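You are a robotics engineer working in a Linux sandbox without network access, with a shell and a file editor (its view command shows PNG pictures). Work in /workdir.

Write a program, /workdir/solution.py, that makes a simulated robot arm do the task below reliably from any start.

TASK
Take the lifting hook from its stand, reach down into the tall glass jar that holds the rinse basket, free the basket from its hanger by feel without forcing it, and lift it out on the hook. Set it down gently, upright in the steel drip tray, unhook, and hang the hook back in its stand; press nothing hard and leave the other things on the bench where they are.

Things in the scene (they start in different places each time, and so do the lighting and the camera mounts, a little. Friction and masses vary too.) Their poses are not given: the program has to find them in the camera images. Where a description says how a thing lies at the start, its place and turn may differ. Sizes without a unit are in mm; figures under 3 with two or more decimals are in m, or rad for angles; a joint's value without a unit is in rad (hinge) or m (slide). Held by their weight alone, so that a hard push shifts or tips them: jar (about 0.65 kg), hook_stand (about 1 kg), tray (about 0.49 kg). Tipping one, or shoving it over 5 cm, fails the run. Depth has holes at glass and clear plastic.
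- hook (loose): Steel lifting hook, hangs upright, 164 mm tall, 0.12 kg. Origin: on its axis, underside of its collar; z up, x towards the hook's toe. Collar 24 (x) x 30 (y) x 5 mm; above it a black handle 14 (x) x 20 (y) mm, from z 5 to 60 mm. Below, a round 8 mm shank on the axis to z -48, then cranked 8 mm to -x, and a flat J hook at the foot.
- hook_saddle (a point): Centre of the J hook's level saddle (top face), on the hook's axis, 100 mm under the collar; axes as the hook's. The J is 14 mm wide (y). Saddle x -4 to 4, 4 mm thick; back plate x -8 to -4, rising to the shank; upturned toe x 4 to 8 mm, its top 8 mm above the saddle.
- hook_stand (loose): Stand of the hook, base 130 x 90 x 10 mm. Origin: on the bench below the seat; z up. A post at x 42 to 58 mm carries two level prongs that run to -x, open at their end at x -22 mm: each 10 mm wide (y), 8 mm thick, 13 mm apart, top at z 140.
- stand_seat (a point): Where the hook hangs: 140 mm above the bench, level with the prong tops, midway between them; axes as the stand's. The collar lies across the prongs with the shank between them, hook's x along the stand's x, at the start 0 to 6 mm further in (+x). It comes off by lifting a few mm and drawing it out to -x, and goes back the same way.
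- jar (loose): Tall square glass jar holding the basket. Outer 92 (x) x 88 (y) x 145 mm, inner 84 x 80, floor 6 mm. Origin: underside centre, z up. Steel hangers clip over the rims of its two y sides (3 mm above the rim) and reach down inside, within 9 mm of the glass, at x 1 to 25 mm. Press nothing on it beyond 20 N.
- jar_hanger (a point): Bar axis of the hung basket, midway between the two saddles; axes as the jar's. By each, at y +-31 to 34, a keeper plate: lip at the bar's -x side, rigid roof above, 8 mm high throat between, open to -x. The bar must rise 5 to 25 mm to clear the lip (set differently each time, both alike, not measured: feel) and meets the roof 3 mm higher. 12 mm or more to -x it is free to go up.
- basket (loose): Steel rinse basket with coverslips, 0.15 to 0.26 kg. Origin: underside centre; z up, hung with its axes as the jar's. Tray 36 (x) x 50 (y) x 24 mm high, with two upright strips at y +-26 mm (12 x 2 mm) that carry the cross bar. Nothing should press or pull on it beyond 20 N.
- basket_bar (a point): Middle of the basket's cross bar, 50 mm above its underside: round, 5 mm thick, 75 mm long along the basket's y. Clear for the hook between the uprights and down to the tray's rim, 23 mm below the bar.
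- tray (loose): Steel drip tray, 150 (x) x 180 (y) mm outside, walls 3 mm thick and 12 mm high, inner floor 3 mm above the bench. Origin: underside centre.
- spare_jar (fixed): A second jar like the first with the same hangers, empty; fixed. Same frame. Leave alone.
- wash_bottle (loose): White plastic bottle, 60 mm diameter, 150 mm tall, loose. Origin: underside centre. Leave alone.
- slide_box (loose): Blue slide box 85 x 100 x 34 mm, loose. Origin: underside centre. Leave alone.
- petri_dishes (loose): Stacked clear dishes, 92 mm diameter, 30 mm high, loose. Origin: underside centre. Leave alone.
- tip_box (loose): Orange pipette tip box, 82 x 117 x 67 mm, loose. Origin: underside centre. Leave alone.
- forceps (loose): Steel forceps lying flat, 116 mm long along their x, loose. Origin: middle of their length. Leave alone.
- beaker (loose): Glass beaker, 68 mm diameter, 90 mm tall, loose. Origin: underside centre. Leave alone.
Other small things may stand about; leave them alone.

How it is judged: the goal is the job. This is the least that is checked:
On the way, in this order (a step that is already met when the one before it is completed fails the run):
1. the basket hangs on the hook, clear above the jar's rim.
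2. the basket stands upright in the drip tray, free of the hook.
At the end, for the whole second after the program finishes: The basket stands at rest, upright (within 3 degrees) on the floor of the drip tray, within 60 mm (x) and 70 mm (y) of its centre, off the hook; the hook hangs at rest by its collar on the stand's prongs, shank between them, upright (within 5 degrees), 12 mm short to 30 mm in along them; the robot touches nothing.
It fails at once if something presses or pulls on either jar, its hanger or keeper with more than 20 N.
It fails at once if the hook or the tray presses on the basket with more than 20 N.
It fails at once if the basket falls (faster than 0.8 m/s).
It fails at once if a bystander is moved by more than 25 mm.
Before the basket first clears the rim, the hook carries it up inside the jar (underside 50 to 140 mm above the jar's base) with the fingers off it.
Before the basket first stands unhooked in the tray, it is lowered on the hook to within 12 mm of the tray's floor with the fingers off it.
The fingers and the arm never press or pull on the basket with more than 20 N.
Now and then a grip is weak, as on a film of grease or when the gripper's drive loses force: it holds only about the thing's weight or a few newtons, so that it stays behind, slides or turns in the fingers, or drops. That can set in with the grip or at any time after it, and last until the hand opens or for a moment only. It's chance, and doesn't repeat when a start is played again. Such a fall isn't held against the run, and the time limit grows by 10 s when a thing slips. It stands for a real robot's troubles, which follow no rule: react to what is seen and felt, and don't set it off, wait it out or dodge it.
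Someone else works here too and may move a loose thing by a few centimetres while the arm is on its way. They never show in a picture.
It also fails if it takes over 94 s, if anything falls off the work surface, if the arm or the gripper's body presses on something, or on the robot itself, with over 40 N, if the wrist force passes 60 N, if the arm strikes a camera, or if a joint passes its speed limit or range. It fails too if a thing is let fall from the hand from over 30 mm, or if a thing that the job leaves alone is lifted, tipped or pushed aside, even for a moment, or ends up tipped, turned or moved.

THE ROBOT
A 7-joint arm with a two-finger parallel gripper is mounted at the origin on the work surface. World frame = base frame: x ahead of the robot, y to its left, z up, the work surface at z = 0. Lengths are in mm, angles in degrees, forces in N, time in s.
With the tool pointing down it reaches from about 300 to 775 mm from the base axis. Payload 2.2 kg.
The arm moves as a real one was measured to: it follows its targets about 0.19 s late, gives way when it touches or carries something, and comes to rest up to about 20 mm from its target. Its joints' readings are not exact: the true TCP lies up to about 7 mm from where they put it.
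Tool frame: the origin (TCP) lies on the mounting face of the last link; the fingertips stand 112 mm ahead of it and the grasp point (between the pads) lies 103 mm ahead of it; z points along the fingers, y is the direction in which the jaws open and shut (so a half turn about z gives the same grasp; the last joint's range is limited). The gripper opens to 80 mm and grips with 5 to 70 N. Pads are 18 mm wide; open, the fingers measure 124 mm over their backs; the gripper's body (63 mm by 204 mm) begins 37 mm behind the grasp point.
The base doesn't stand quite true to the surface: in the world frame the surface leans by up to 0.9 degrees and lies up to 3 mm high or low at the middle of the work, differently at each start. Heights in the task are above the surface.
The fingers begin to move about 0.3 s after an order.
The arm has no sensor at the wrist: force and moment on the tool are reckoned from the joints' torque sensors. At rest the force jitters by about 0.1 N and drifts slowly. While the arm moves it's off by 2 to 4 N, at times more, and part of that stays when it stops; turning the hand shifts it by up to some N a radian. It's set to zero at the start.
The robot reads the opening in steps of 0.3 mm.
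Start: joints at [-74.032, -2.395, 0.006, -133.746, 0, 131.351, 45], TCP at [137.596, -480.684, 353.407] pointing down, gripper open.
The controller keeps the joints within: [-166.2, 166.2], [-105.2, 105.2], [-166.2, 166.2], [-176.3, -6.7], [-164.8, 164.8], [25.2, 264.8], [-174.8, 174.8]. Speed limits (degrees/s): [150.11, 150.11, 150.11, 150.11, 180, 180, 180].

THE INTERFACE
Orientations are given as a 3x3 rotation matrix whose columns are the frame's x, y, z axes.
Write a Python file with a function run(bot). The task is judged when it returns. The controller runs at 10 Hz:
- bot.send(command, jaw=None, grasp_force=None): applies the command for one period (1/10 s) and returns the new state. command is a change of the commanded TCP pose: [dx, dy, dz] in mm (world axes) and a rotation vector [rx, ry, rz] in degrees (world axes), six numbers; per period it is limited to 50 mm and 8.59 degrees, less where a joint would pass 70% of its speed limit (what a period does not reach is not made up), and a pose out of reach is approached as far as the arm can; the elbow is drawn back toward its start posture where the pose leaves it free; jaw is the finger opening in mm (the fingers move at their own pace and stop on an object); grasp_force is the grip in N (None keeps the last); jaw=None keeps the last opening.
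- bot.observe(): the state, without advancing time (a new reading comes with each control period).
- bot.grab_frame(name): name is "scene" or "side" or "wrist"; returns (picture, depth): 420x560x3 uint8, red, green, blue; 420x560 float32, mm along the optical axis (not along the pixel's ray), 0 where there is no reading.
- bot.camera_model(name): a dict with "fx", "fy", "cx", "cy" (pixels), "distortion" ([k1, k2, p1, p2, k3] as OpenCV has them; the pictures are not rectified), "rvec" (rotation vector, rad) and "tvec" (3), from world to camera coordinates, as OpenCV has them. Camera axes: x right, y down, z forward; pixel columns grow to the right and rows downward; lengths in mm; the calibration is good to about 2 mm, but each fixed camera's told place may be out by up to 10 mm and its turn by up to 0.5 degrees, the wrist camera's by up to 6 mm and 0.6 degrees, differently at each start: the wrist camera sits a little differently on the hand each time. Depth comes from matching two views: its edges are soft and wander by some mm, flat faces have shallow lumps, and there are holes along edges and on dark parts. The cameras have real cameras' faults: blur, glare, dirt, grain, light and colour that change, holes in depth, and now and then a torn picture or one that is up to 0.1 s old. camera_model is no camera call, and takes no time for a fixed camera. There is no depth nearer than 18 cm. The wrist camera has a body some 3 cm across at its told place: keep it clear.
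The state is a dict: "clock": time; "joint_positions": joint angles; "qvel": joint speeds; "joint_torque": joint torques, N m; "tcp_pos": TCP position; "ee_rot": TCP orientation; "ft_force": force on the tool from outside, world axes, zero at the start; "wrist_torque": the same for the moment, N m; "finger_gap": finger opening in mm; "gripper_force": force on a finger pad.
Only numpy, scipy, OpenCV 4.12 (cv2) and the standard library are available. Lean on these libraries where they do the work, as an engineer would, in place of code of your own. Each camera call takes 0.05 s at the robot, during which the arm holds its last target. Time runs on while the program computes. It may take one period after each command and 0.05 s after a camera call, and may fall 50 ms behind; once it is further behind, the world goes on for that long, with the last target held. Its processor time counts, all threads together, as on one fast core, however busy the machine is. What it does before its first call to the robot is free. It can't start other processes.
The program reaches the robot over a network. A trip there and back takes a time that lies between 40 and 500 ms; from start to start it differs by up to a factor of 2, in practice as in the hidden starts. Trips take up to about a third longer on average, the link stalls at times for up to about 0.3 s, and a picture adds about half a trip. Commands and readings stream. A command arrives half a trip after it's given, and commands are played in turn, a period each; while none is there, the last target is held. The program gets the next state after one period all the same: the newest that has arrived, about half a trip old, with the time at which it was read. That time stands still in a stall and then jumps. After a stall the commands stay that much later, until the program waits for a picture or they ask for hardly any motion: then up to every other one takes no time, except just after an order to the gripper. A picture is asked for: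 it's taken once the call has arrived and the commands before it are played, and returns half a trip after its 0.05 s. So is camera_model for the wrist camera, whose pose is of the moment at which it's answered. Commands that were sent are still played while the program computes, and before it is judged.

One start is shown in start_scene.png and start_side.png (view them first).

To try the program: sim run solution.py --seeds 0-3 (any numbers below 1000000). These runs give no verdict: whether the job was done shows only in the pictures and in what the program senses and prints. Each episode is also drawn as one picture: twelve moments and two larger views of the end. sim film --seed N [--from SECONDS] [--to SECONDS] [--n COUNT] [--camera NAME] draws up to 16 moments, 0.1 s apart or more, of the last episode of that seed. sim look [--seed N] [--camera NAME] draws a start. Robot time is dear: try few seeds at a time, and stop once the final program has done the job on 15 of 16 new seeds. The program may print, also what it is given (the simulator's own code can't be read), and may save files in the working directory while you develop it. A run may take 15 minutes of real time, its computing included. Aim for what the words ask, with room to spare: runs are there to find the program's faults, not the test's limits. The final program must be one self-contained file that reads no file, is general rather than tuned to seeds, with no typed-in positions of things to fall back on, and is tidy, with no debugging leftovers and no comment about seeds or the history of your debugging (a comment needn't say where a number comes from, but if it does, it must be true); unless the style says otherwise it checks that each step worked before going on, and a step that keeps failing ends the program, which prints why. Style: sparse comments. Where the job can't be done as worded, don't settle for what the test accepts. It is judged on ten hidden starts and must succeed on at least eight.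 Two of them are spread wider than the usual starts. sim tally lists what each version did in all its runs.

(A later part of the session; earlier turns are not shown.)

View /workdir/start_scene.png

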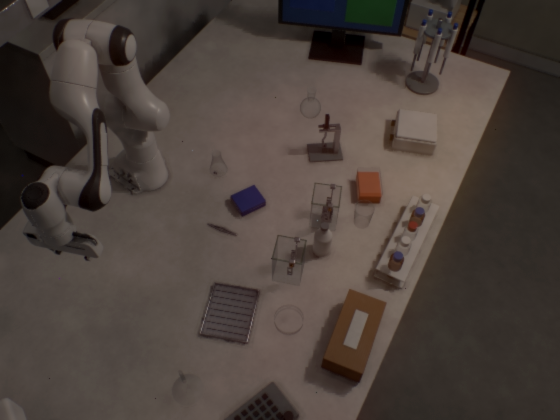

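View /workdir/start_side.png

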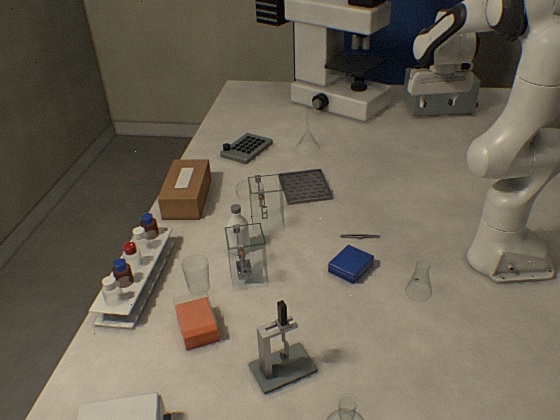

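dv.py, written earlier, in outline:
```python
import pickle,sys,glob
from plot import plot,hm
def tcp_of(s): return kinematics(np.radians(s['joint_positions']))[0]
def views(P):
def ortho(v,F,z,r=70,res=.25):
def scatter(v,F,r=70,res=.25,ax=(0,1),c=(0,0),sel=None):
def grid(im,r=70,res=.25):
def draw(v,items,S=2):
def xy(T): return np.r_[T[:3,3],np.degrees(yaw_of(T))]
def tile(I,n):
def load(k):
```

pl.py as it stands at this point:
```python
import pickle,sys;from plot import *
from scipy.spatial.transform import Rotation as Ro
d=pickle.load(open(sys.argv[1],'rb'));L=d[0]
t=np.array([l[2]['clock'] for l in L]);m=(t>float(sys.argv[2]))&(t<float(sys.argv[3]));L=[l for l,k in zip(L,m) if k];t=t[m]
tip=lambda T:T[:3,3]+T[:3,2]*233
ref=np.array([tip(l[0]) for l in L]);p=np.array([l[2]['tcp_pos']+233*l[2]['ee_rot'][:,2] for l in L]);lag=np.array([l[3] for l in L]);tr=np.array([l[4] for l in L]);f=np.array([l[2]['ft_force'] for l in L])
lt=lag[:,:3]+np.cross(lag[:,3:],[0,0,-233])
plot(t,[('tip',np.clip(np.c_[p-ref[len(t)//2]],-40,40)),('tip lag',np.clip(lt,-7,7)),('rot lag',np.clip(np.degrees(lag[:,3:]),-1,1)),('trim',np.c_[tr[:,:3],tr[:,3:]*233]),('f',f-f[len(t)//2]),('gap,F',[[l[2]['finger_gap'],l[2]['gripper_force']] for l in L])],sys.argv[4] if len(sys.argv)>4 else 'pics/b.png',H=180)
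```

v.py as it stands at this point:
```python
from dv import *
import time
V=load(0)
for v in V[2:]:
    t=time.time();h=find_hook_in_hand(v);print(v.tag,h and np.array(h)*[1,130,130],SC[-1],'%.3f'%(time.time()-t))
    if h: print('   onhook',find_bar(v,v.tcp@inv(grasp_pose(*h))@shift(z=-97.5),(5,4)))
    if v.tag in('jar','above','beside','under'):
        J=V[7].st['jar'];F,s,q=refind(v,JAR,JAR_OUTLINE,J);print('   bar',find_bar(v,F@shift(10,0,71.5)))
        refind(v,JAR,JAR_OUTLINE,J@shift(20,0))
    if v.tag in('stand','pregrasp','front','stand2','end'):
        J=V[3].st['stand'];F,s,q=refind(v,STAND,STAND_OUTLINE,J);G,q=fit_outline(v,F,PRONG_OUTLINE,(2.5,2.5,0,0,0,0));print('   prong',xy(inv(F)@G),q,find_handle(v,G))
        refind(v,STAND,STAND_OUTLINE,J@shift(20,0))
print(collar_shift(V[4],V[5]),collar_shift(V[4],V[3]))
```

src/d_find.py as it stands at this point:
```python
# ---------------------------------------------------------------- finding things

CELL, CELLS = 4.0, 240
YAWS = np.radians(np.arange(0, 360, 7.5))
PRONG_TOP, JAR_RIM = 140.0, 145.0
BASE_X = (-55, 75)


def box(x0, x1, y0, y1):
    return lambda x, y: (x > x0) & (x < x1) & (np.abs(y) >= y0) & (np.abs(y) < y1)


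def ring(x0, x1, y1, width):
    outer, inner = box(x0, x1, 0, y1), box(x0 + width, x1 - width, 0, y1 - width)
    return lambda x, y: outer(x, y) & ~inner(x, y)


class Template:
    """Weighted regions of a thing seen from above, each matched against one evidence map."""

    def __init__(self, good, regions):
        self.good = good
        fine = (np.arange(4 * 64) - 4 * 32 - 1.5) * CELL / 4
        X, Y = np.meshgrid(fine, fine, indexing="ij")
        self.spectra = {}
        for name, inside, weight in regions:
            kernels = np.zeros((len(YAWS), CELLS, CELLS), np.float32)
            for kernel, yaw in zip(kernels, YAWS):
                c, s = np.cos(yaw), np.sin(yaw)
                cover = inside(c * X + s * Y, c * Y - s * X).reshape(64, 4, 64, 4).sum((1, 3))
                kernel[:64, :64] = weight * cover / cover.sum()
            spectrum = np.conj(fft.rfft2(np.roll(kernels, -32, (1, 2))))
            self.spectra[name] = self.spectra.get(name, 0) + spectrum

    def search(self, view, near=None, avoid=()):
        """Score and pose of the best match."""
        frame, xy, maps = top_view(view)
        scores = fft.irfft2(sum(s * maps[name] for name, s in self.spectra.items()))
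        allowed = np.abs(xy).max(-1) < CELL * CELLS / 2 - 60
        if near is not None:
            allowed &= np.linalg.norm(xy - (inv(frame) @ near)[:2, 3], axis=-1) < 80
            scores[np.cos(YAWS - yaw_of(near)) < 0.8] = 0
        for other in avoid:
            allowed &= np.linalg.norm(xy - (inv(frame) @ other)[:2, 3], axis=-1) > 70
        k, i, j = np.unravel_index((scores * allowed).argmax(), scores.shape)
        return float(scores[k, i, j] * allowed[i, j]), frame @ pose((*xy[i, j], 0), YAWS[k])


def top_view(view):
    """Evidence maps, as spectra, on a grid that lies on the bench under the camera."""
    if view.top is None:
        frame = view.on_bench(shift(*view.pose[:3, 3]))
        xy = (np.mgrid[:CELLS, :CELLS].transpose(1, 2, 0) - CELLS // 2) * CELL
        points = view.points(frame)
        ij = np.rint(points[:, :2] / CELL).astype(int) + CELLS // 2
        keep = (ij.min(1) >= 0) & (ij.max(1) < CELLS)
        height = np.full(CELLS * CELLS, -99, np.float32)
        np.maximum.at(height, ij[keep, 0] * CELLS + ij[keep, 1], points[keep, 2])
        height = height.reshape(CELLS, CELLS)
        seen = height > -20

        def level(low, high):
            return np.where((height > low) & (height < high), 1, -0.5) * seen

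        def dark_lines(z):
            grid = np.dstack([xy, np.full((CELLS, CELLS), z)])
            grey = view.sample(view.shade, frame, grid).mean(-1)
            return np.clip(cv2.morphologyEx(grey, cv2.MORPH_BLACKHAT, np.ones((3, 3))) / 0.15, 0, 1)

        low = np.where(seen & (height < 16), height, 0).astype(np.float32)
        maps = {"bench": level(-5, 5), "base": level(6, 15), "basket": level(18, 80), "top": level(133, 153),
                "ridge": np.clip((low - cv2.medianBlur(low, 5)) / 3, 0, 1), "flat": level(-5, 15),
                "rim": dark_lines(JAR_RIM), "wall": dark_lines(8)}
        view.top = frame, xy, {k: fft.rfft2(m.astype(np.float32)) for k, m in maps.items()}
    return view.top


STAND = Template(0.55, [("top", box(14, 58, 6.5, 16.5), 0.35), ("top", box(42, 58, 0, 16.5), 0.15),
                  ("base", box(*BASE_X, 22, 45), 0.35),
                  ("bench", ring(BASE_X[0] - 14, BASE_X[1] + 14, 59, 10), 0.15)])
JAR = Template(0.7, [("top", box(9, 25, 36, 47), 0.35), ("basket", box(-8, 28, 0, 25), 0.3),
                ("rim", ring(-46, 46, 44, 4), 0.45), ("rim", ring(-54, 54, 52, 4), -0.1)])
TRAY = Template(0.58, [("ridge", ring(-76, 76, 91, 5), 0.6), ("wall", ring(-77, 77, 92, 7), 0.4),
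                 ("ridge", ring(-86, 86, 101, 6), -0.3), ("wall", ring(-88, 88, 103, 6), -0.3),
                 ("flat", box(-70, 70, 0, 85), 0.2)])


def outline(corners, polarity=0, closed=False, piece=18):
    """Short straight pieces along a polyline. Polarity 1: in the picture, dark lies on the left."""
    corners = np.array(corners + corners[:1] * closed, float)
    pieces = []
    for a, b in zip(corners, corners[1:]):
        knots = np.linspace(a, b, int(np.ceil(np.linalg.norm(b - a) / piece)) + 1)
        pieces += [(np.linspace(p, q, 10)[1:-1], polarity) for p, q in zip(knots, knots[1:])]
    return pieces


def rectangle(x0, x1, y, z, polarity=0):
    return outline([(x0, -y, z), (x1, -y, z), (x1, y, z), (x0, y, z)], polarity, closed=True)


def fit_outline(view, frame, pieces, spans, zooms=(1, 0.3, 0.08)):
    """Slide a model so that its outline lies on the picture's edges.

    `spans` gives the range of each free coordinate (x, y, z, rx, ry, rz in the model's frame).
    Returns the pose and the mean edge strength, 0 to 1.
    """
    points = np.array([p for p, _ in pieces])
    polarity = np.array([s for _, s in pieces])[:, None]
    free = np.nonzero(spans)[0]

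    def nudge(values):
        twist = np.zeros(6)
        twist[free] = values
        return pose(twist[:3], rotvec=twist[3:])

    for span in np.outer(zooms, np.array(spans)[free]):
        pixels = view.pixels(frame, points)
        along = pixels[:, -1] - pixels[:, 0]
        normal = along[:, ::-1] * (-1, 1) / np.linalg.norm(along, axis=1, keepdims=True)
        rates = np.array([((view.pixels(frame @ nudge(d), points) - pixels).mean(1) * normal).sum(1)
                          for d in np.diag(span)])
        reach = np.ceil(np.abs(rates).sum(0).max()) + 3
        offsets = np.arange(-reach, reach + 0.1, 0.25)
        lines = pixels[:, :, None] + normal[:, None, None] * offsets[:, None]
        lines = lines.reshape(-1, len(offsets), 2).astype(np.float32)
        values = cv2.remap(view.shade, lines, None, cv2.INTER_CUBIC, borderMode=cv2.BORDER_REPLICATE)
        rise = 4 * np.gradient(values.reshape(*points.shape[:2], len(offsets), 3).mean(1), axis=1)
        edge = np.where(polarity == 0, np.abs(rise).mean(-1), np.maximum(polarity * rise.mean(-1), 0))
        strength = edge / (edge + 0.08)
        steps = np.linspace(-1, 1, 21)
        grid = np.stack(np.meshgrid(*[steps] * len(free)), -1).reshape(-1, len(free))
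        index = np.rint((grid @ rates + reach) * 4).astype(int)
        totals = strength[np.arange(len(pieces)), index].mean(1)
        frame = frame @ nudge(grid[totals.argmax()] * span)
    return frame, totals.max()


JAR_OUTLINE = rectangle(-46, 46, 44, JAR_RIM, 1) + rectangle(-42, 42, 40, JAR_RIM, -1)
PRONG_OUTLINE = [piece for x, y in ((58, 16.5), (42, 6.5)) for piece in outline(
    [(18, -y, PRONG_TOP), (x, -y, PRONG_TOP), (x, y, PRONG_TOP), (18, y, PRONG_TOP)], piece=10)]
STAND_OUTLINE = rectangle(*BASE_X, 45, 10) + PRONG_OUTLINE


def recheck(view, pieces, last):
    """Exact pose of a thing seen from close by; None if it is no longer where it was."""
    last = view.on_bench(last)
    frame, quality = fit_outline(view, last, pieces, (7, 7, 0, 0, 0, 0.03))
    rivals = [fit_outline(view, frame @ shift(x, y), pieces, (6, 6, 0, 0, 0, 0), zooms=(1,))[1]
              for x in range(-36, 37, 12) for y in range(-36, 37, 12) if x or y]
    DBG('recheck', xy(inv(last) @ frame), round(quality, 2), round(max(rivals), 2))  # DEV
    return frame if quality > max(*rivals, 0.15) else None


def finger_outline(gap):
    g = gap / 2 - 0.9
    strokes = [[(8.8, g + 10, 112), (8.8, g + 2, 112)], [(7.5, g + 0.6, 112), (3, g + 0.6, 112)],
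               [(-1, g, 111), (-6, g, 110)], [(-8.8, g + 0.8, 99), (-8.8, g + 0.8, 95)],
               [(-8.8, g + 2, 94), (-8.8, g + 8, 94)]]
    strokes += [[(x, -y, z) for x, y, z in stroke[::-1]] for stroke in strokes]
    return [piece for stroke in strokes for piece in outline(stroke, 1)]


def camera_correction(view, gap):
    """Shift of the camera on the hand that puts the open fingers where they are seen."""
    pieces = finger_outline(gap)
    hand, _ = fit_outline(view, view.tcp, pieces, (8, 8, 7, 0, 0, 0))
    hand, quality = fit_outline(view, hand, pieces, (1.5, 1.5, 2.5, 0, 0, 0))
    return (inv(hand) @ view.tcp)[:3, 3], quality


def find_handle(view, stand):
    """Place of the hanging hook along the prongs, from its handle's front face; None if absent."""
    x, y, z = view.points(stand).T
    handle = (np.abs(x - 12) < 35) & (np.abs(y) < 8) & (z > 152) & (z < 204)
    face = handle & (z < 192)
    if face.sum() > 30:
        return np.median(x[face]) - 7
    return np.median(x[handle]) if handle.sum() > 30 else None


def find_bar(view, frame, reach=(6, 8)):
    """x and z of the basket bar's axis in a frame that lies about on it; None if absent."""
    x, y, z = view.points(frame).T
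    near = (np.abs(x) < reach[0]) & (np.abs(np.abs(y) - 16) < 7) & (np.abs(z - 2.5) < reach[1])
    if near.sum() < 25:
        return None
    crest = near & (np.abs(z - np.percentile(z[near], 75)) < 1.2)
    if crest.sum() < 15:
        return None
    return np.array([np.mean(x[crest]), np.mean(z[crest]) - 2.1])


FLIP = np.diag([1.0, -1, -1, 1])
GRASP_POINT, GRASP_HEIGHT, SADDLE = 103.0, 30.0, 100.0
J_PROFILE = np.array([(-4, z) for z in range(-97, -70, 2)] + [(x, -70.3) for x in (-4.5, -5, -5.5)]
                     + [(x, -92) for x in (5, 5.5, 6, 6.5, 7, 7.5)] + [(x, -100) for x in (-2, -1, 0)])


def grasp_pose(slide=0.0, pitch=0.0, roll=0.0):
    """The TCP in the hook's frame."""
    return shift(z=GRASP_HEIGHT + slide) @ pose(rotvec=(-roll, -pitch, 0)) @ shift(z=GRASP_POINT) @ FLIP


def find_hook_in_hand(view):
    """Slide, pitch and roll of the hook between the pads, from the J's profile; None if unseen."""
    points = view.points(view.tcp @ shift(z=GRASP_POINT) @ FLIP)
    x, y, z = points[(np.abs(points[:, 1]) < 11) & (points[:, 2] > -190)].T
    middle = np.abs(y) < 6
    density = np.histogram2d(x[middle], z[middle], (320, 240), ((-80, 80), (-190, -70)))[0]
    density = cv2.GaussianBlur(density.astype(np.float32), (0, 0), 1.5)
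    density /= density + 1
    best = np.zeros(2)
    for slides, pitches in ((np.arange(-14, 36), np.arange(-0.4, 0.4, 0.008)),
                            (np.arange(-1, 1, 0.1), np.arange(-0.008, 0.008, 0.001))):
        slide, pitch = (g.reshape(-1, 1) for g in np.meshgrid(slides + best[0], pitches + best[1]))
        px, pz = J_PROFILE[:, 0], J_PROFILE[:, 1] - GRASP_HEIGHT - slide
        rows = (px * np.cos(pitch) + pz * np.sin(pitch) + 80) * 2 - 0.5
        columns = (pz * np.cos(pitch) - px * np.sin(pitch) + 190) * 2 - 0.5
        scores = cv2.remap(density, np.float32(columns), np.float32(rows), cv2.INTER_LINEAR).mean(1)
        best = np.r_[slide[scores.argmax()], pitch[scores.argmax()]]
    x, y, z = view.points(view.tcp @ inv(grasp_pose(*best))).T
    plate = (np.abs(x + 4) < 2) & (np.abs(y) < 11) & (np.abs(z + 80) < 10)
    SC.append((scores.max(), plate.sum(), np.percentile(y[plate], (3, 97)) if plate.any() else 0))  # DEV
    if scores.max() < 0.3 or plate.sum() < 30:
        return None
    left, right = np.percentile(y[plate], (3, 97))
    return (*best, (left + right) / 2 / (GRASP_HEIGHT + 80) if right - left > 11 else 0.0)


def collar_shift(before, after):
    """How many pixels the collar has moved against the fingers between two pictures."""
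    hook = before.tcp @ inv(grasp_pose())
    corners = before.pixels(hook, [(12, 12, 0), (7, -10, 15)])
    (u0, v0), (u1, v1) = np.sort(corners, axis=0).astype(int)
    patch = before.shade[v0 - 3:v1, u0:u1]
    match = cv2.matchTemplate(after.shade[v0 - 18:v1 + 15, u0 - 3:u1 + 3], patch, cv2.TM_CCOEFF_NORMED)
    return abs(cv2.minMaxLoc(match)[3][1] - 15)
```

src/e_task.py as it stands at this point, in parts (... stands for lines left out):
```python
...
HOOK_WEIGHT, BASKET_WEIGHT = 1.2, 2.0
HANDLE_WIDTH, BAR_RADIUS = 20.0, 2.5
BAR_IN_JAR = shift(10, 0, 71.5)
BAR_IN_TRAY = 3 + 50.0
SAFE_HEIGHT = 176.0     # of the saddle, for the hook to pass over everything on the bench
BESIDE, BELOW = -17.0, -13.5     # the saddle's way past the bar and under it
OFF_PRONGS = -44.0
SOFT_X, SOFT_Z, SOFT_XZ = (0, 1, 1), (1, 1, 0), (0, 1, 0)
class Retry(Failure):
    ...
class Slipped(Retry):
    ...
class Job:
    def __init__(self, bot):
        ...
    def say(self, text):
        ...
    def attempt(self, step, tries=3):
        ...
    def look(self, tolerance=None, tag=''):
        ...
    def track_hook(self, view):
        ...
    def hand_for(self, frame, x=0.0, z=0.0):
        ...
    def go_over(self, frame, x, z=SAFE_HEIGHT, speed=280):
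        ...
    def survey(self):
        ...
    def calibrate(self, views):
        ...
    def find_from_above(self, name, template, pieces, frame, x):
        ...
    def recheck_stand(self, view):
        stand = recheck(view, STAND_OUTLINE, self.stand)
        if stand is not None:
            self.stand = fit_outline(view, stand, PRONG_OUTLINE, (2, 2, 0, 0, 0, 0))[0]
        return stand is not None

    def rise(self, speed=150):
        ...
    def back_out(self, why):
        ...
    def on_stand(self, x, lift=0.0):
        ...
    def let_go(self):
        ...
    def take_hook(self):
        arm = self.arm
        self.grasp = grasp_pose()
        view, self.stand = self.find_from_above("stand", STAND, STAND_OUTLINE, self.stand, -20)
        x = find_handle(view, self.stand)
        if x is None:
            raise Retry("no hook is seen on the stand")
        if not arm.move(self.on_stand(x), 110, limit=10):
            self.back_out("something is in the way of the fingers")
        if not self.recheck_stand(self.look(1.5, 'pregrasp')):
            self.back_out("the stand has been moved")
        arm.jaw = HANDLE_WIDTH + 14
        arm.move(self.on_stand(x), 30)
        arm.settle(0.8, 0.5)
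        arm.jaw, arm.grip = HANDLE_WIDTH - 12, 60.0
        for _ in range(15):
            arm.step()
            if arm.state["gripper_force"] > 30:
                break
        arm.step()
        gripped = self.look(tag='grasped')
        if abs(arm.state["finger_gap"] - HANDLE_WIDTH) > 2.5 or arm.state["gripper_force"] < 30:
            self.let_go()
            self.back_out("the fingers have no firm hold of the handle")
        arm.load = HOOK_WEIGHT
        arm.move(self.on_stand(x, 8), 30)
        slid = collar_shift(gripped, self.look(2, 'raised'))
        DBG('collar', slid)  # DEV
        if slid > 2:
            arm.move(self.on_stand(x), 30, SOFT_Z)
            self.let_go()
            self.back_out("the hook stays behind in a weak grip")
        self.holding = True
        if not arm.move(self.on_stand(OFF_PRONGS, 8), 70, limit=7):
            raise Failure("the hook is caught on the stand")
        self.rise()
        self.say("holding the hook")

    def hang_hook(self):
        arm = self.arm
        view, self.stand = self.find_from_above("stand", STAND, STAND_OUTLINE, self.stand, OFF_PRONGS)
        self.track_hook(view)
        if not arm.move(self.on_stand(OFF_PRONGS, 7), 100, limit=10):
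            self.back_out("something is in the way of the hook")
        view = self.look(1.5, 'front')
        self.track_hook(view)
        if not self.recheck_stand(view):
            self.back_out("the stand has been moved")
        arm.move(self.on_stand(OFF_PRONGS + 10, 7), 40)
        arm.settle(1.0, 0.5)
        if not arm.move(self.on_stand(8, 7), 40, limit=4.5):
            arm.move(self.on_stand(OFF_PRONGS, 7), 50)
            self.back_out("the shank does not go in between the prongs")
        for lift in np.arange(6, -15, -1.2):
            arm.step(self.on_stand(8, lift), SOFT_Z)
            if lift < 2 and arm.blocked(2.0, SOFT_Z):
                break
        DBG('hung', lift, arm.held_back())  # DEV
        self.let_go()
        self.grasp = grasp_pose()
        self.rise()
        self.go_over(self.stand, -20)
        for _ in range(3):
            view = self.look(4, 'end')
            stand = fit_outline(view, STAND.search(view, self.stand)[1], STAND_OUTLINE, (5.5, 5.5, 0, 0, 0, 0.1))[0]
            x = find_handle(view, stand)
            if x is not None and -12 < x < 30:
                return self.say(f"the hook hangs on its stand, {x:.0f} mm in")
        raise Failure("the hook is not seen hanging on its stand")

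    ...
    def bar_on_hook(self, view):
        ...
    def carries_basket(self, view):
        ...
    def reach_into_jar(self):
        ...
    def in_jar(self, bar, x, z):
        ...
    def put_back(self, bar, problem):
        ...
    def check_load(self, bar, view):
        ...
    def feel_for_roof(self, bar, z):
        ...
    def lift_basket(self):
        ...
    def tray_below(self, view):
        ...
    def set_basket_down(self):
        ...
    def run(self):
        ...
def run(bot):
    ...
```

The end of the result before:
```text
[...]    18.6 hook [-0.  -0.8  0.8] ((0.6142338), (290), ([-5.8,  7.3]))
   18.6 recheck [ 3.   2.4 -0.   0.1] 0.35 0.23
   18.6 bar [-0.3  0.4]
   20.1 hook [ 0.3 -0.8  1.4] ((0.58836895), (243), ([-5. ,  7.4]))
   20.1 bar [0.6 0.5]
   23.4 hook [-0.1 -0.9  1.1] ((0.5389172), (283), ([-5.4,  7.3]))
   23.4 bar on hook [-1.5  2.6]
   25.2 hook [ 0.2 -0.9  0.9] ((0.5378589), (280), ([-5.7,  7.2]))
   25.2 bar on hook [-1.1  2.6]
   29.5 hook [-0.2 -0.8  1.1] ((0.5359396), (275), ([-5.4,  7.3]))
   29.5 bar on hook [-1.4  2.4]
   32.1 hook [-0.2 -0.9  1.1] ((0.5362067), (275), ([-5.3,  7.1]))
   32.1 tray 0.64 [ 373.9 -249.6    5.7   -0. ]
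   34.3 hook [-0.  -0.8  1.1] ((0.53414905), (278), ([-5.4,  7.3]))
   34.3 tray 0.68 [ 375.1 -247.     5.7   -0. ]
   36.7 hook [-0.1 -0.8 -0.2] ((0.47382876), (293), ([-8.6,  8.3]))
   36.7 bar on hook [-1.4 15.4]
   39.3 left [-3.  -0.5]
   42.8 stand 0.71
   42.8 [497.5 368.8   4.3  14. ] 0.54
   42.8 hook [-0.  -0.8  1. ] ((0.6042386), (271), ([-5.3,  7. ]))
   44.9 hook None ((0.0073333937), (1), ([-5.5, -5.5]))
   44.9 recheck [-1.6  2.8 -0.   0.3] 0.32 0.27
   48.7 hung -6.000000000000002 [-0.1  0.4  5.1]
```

```bash
cd /workdir; python3 -c "
from dv import *
sheet(1,'pics/a.png',n=6,crop=(slice(60,400),slice(160,480)))"; python3 pl.py data/r3.pkl 9 99; grep -h -e recheck -e hung -e left -e collar -e ' bar \[' data/r[234].txt
```

View /workdir/pics/a.png

View /workdir/pics/film_16_3.png

View /workdir/pics/b.png

```text
   9.7 recheck [-1.8  2.5  0.   0.3] 0.4 0.31
   12.5 collar 0
   19.3 recheck [-1.   0.3  0.   0.3] 0.27 0.19
   19.3 bar [-0.9  0.4]
   20.8 bar [-0.2 -0.2]
   42.6 left [-2.6 -0.1]
   48.2 recheck [0.6 3.1 0.  0.5] 0.28 0.27
   52.0 hung -6.000000000000002 [-0.3  0.1  5.1]
   9.8 recheck [-1.8  1.9  0.   0.7] 0.52 0.35
   12.5 collar 0
   20.3 recheck [ 1.2  2.6 -0.   0.1] 0.28 0.22
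   20.3 bar [-0.6  0.3]
   21.8 bar [0.6 0.1]
   43.3 left [-2.4 -0.1]
   49.3 recheck [-4.4  2.7  0.   0.2] 0.41 0.38
   53.2 hung -7.200000000000003 [-0.2  0.3  6.2]
   9.6 recheck [-0.6  1.2  0.   1. ] 0.33 0.26
   12.3 collar 0
   18.6 recheck [-1.   0.5  0.  -0.3] 0.26 0.19
   18.6 bar [-0.7  0.2]
   20.3 bar [-0.7  0. ]
   44.0 left [-3.7 -0.3]
   50.2 recheck [-1.5  2.6 -0.   0.9] 0.32 0.26
   54.1 hung -7.200000000000003 [-0.2  0.1  6.4]
```

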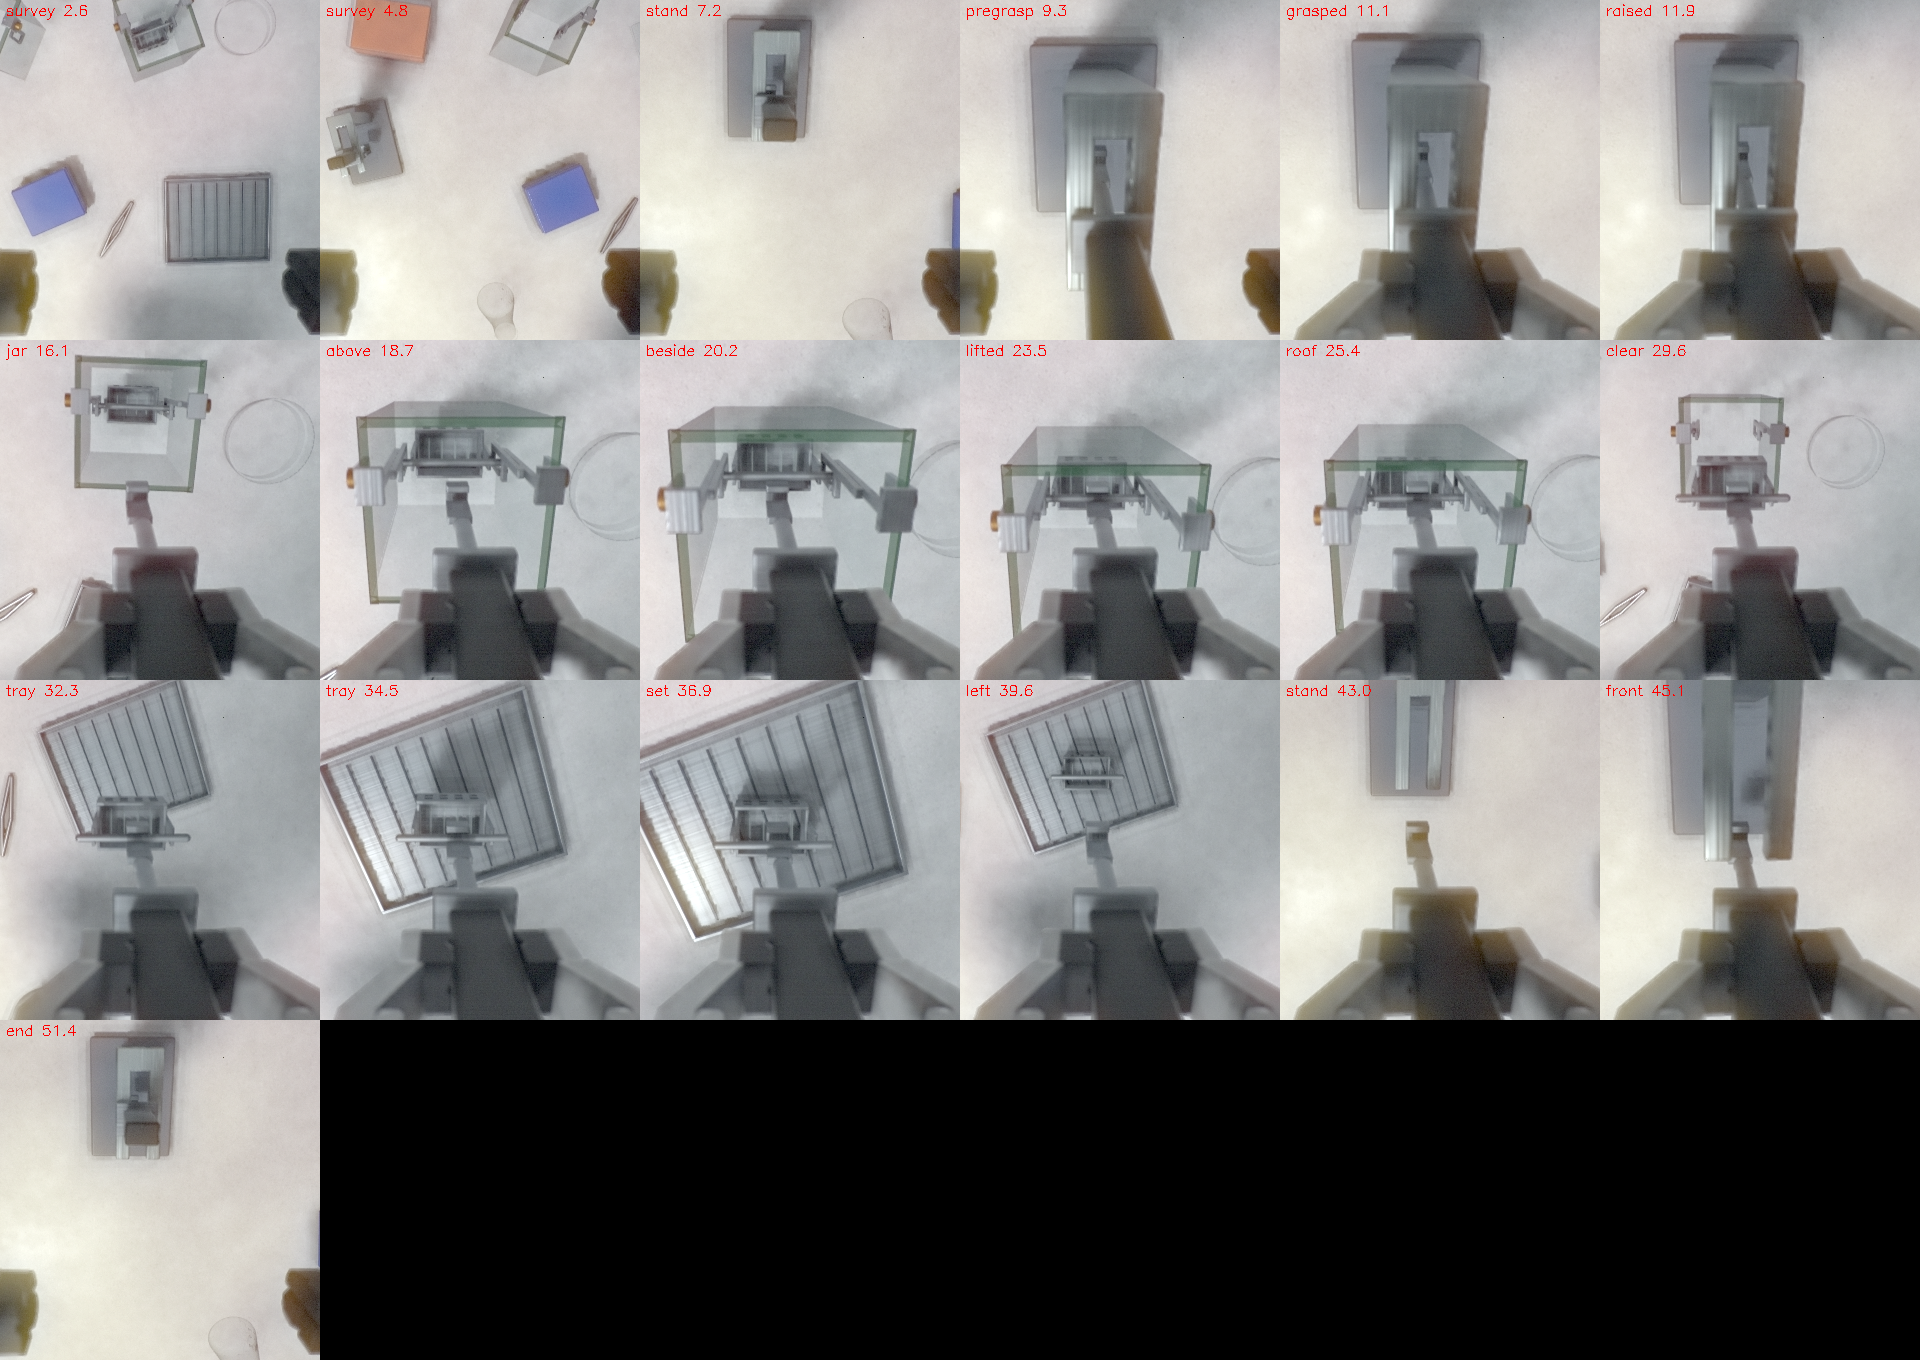

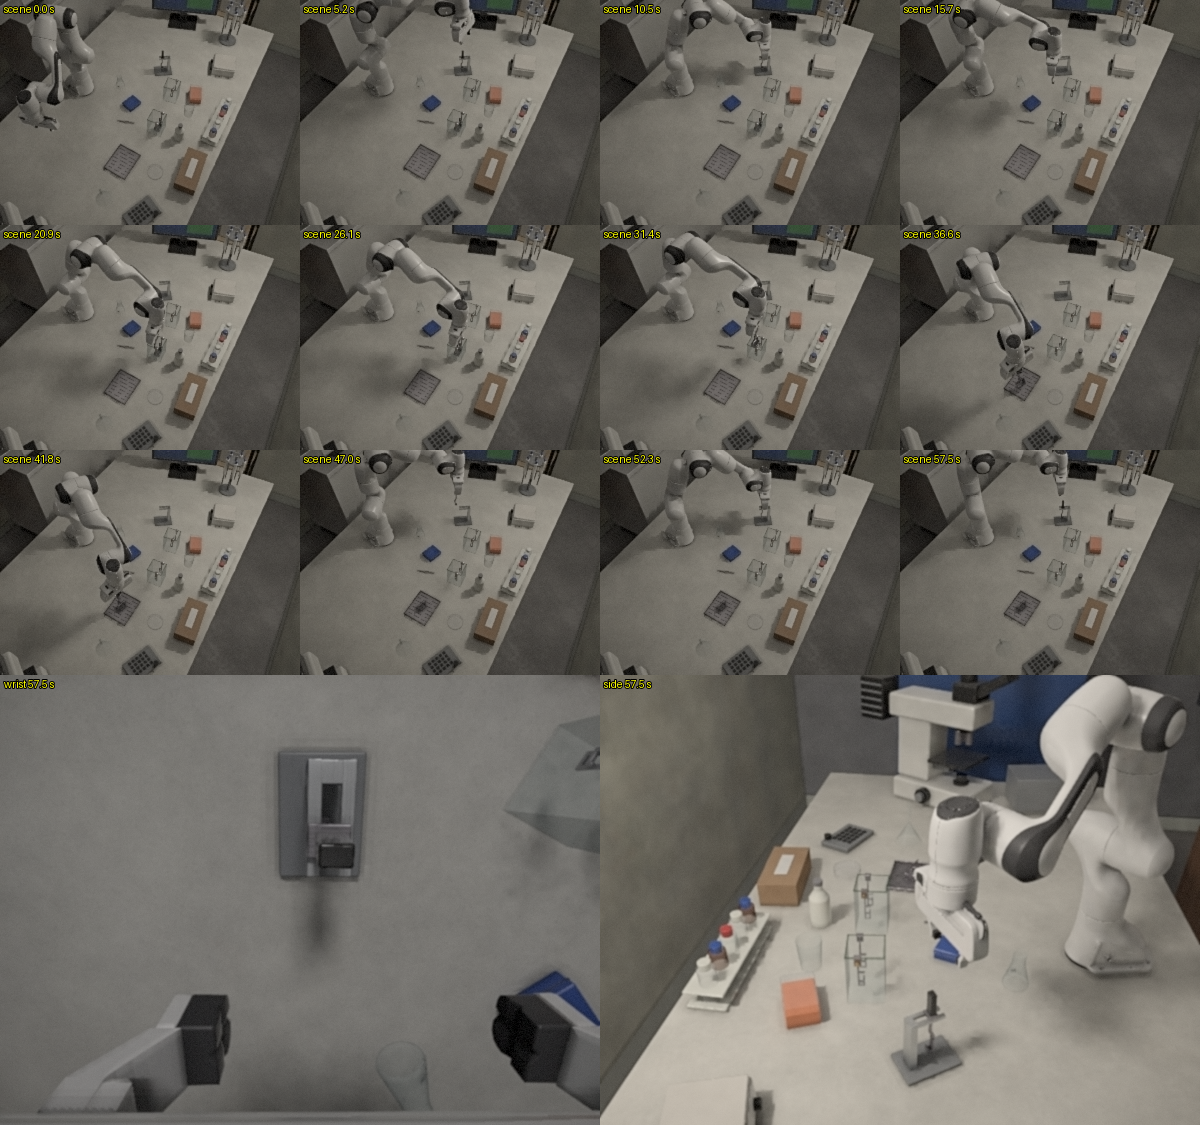

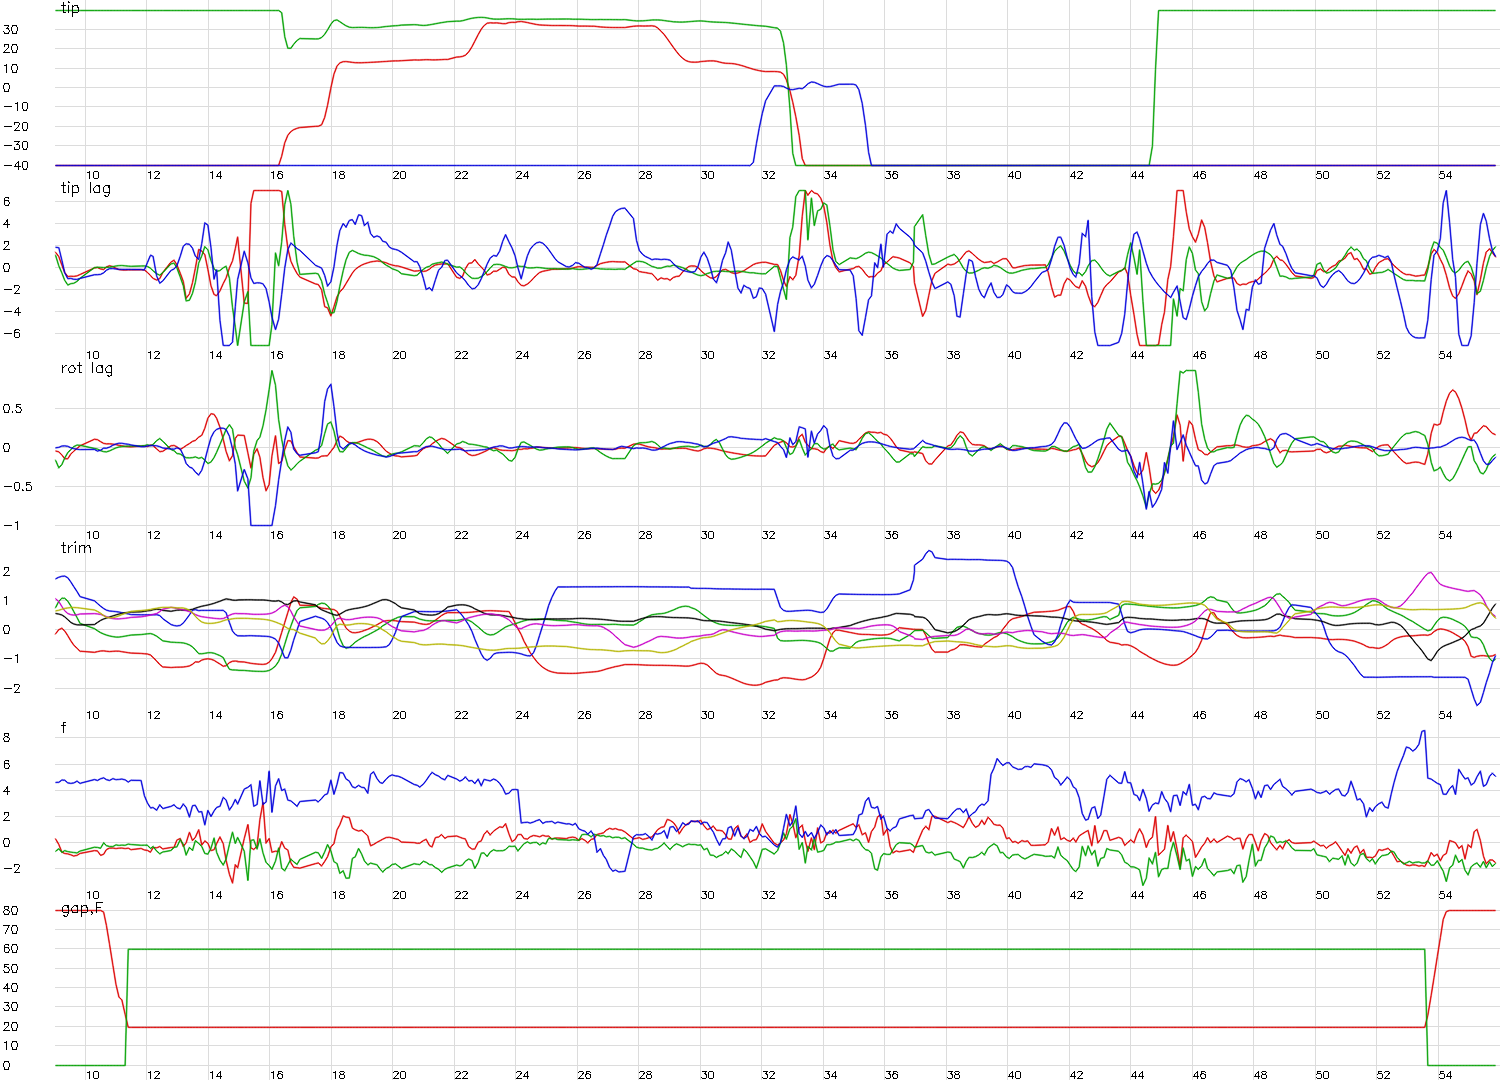

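```bash
cd /workdir; python3 - <<'E'
s=open('src/d_find.py').read()
a=s.index("PRONG_OUTLINE =");b=s.index("def recheck")
s=s[:a]+'''

def prong_outline(start):
    """The top of post and prongs, from x = start on; their tips too if they are included."""
    pieces = []
    for x, y in ((58, 16.5), (42, 6.5)):
        pieces += outline([(start, -y, PRONG_TOP), (x, -y, PRONG_TOP)])
        pieces += outline([(start, y, PRONG_TOP), (x, y, PRONG_TOP)])
        pieces += outline([(x, -y, PRONG_TOP), (x, y, PRONG_TOP)], piece=7)
    if start == PRONG_TIP:
        for y in (-16.5, 6.5):
            pieces += outline([(start, y, PRONG_TOP), (start, y + 10, PRONG_TOP)], piece=5)
    return pieces


BARE_PRONGS, LOADED_PRONGS = prong_outline(PRONG_TIP), prong_outline(20)
BASE_OUTLINE = rectangle(*BASE_X, 45, 10)
STAND_OUTLINE = BASE_OUTLINE + LOADED_PRONGS


'''+s[b:]
s=s.replace("PRONG_TOP, JAR_RIM = 140.0, 145.0","PRONG_TOP, PRONG_TIP, JAR_RIM = 140.0, -22.0, 145.0")
s=s.replace("if right - left > 11 else 0.0","if 11 < right - left < 14 else 0.0")
open('src/d_find.py','w').write(s)
s=open('src/e_task.py').read()
s=s.replace('''view):
        stand = recheck(view, STAND_OUTLINE, self.stand)''','''view, prongs):
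        stand = recheck(view, BASE_OUTLINE + prongs, self.stand)''').replace("stand, PRONG_OUTLINE, (2","stand, prongs, (2")
s=s.replace("self.look(1.5, 'pregrasp'))","self.look(1.5, 'pregrasp'), LOADED_PRONGS)").replace("recheck_stand(view):","recheck_stand(view, BARE_PRONGS):")
s=s.replace('''        self.let_go()
        self.grasp = grasp_pose()
''','''        arm.move(self.on_stand(8, lift + arm.held_back()[2] - 1), 30, SOFT_Z)
        self.let_go()
        self.grasp = grasp_pose()
''')
open('src/e_task.py','w').write(s)
E
cat > v.py <<'E'
from dv import *
import dv
I=[]
for k in range(1,5):
  for v in load(k):
    if v.tag in('pregrasp','front','above'):
        pr=BARE_PRONGS if v.tag=='front' else LOADED_PRONGS
        P,J=(JAR_OUTLINE,v.st['jar']) if v.tag=='above' else (BASE_OUTLINE+pr,v.st['stand'])
        dv.DBG=print;print(k,v.tag,end=' ');F=recheck(v,P,J);dv.DBG=lambda *a:0
        print('    false accepts',[d for d in [(15,0,0),(-16,0,0),(25,0,.1),(0,12,0),(0,23,.05),(-20,10,-.1),(35,0,0),(-30,0,.05)] if recheck(v,P,J@pose((*d[:2],0),d[2])) is not None])
        if v.tag!='above':
            G,q=fit_outline(v,F,pr,(2,2,0,0,0,0));print('     ',xy(inv(F)@G));I.append(draw(v,[(G,P)],2)[40:640,440:840])
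cv2.imwrite('pics/a.png',tile(I,4))
E
python3 v.py
```

View /workdir/pics/a.png

```text
1 pregrasp recheck [-2.31  2.31  0.    0.14] 0.42 0.32
    false accepts [(0, 12, 0)]
      [-0.03  0.03  0.   -0.  ]
1 above recheck [ 2.95  2.41 -0.    0.06] 0.35 0.23
    false accepts [(0, 12, 0), (-20, 10, -0.1)]
1 front recheck [-1.61  2.48 -0.    0.08] 0.36 0.26
    false accepts []
      [-0.03  0.77  0.    0.  ]
2 pregrasp recheck [-1.77  2.7   0.    0.25] 0.39 0.3
    false accepts [(0, 12, 0)]
      [ 0.03 -0.23  0.   -0.  ]
2 above recheck [-1.    0.26  0.    0.32] 0.27 0.19
    false accepts [(-20, 10, -0.1)]
2 front recheck [-0.14  3.35  0.    0.39] 0.3 0.29
    false accepts [(0, 12, 0)]
      [-1.58 -0.05  0.    0.  ]
3 pregrasp recheck [-1.83  1.95  0.    0.66] 0.51 0.35
    false accepts []
      [ 0.05 -0.07 -0.    0.  ]
3 above recheck [ 1.17  2.61 -0.    0.07] 0.28 0.22
    false accepts [(0, 12, 0)]
3 front recheck [-1.27  2.74  0.    0.29] 0.41 0.38
    false accepts [(-20, 10, -0.1)]
      [ 0.31 -0.03  0.   -0.  ]
4 pregrasp recheck [-0.59  1.4  -0.    0.64] 0.32 0.24
    false accepts []
      [-1.37  0.33  0.   -0.  ]
4 above recheck [-0.97  0.45  0.   -0.26] 0.26 0.19
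    false accepts []
4 front recheck [-1.5   2.86 -0.    0.4 ] 0.35 0.26
    false accepts [(-20, 10, -0.1)]
      [-0.11 -0.03  0.   -0.  ]
```

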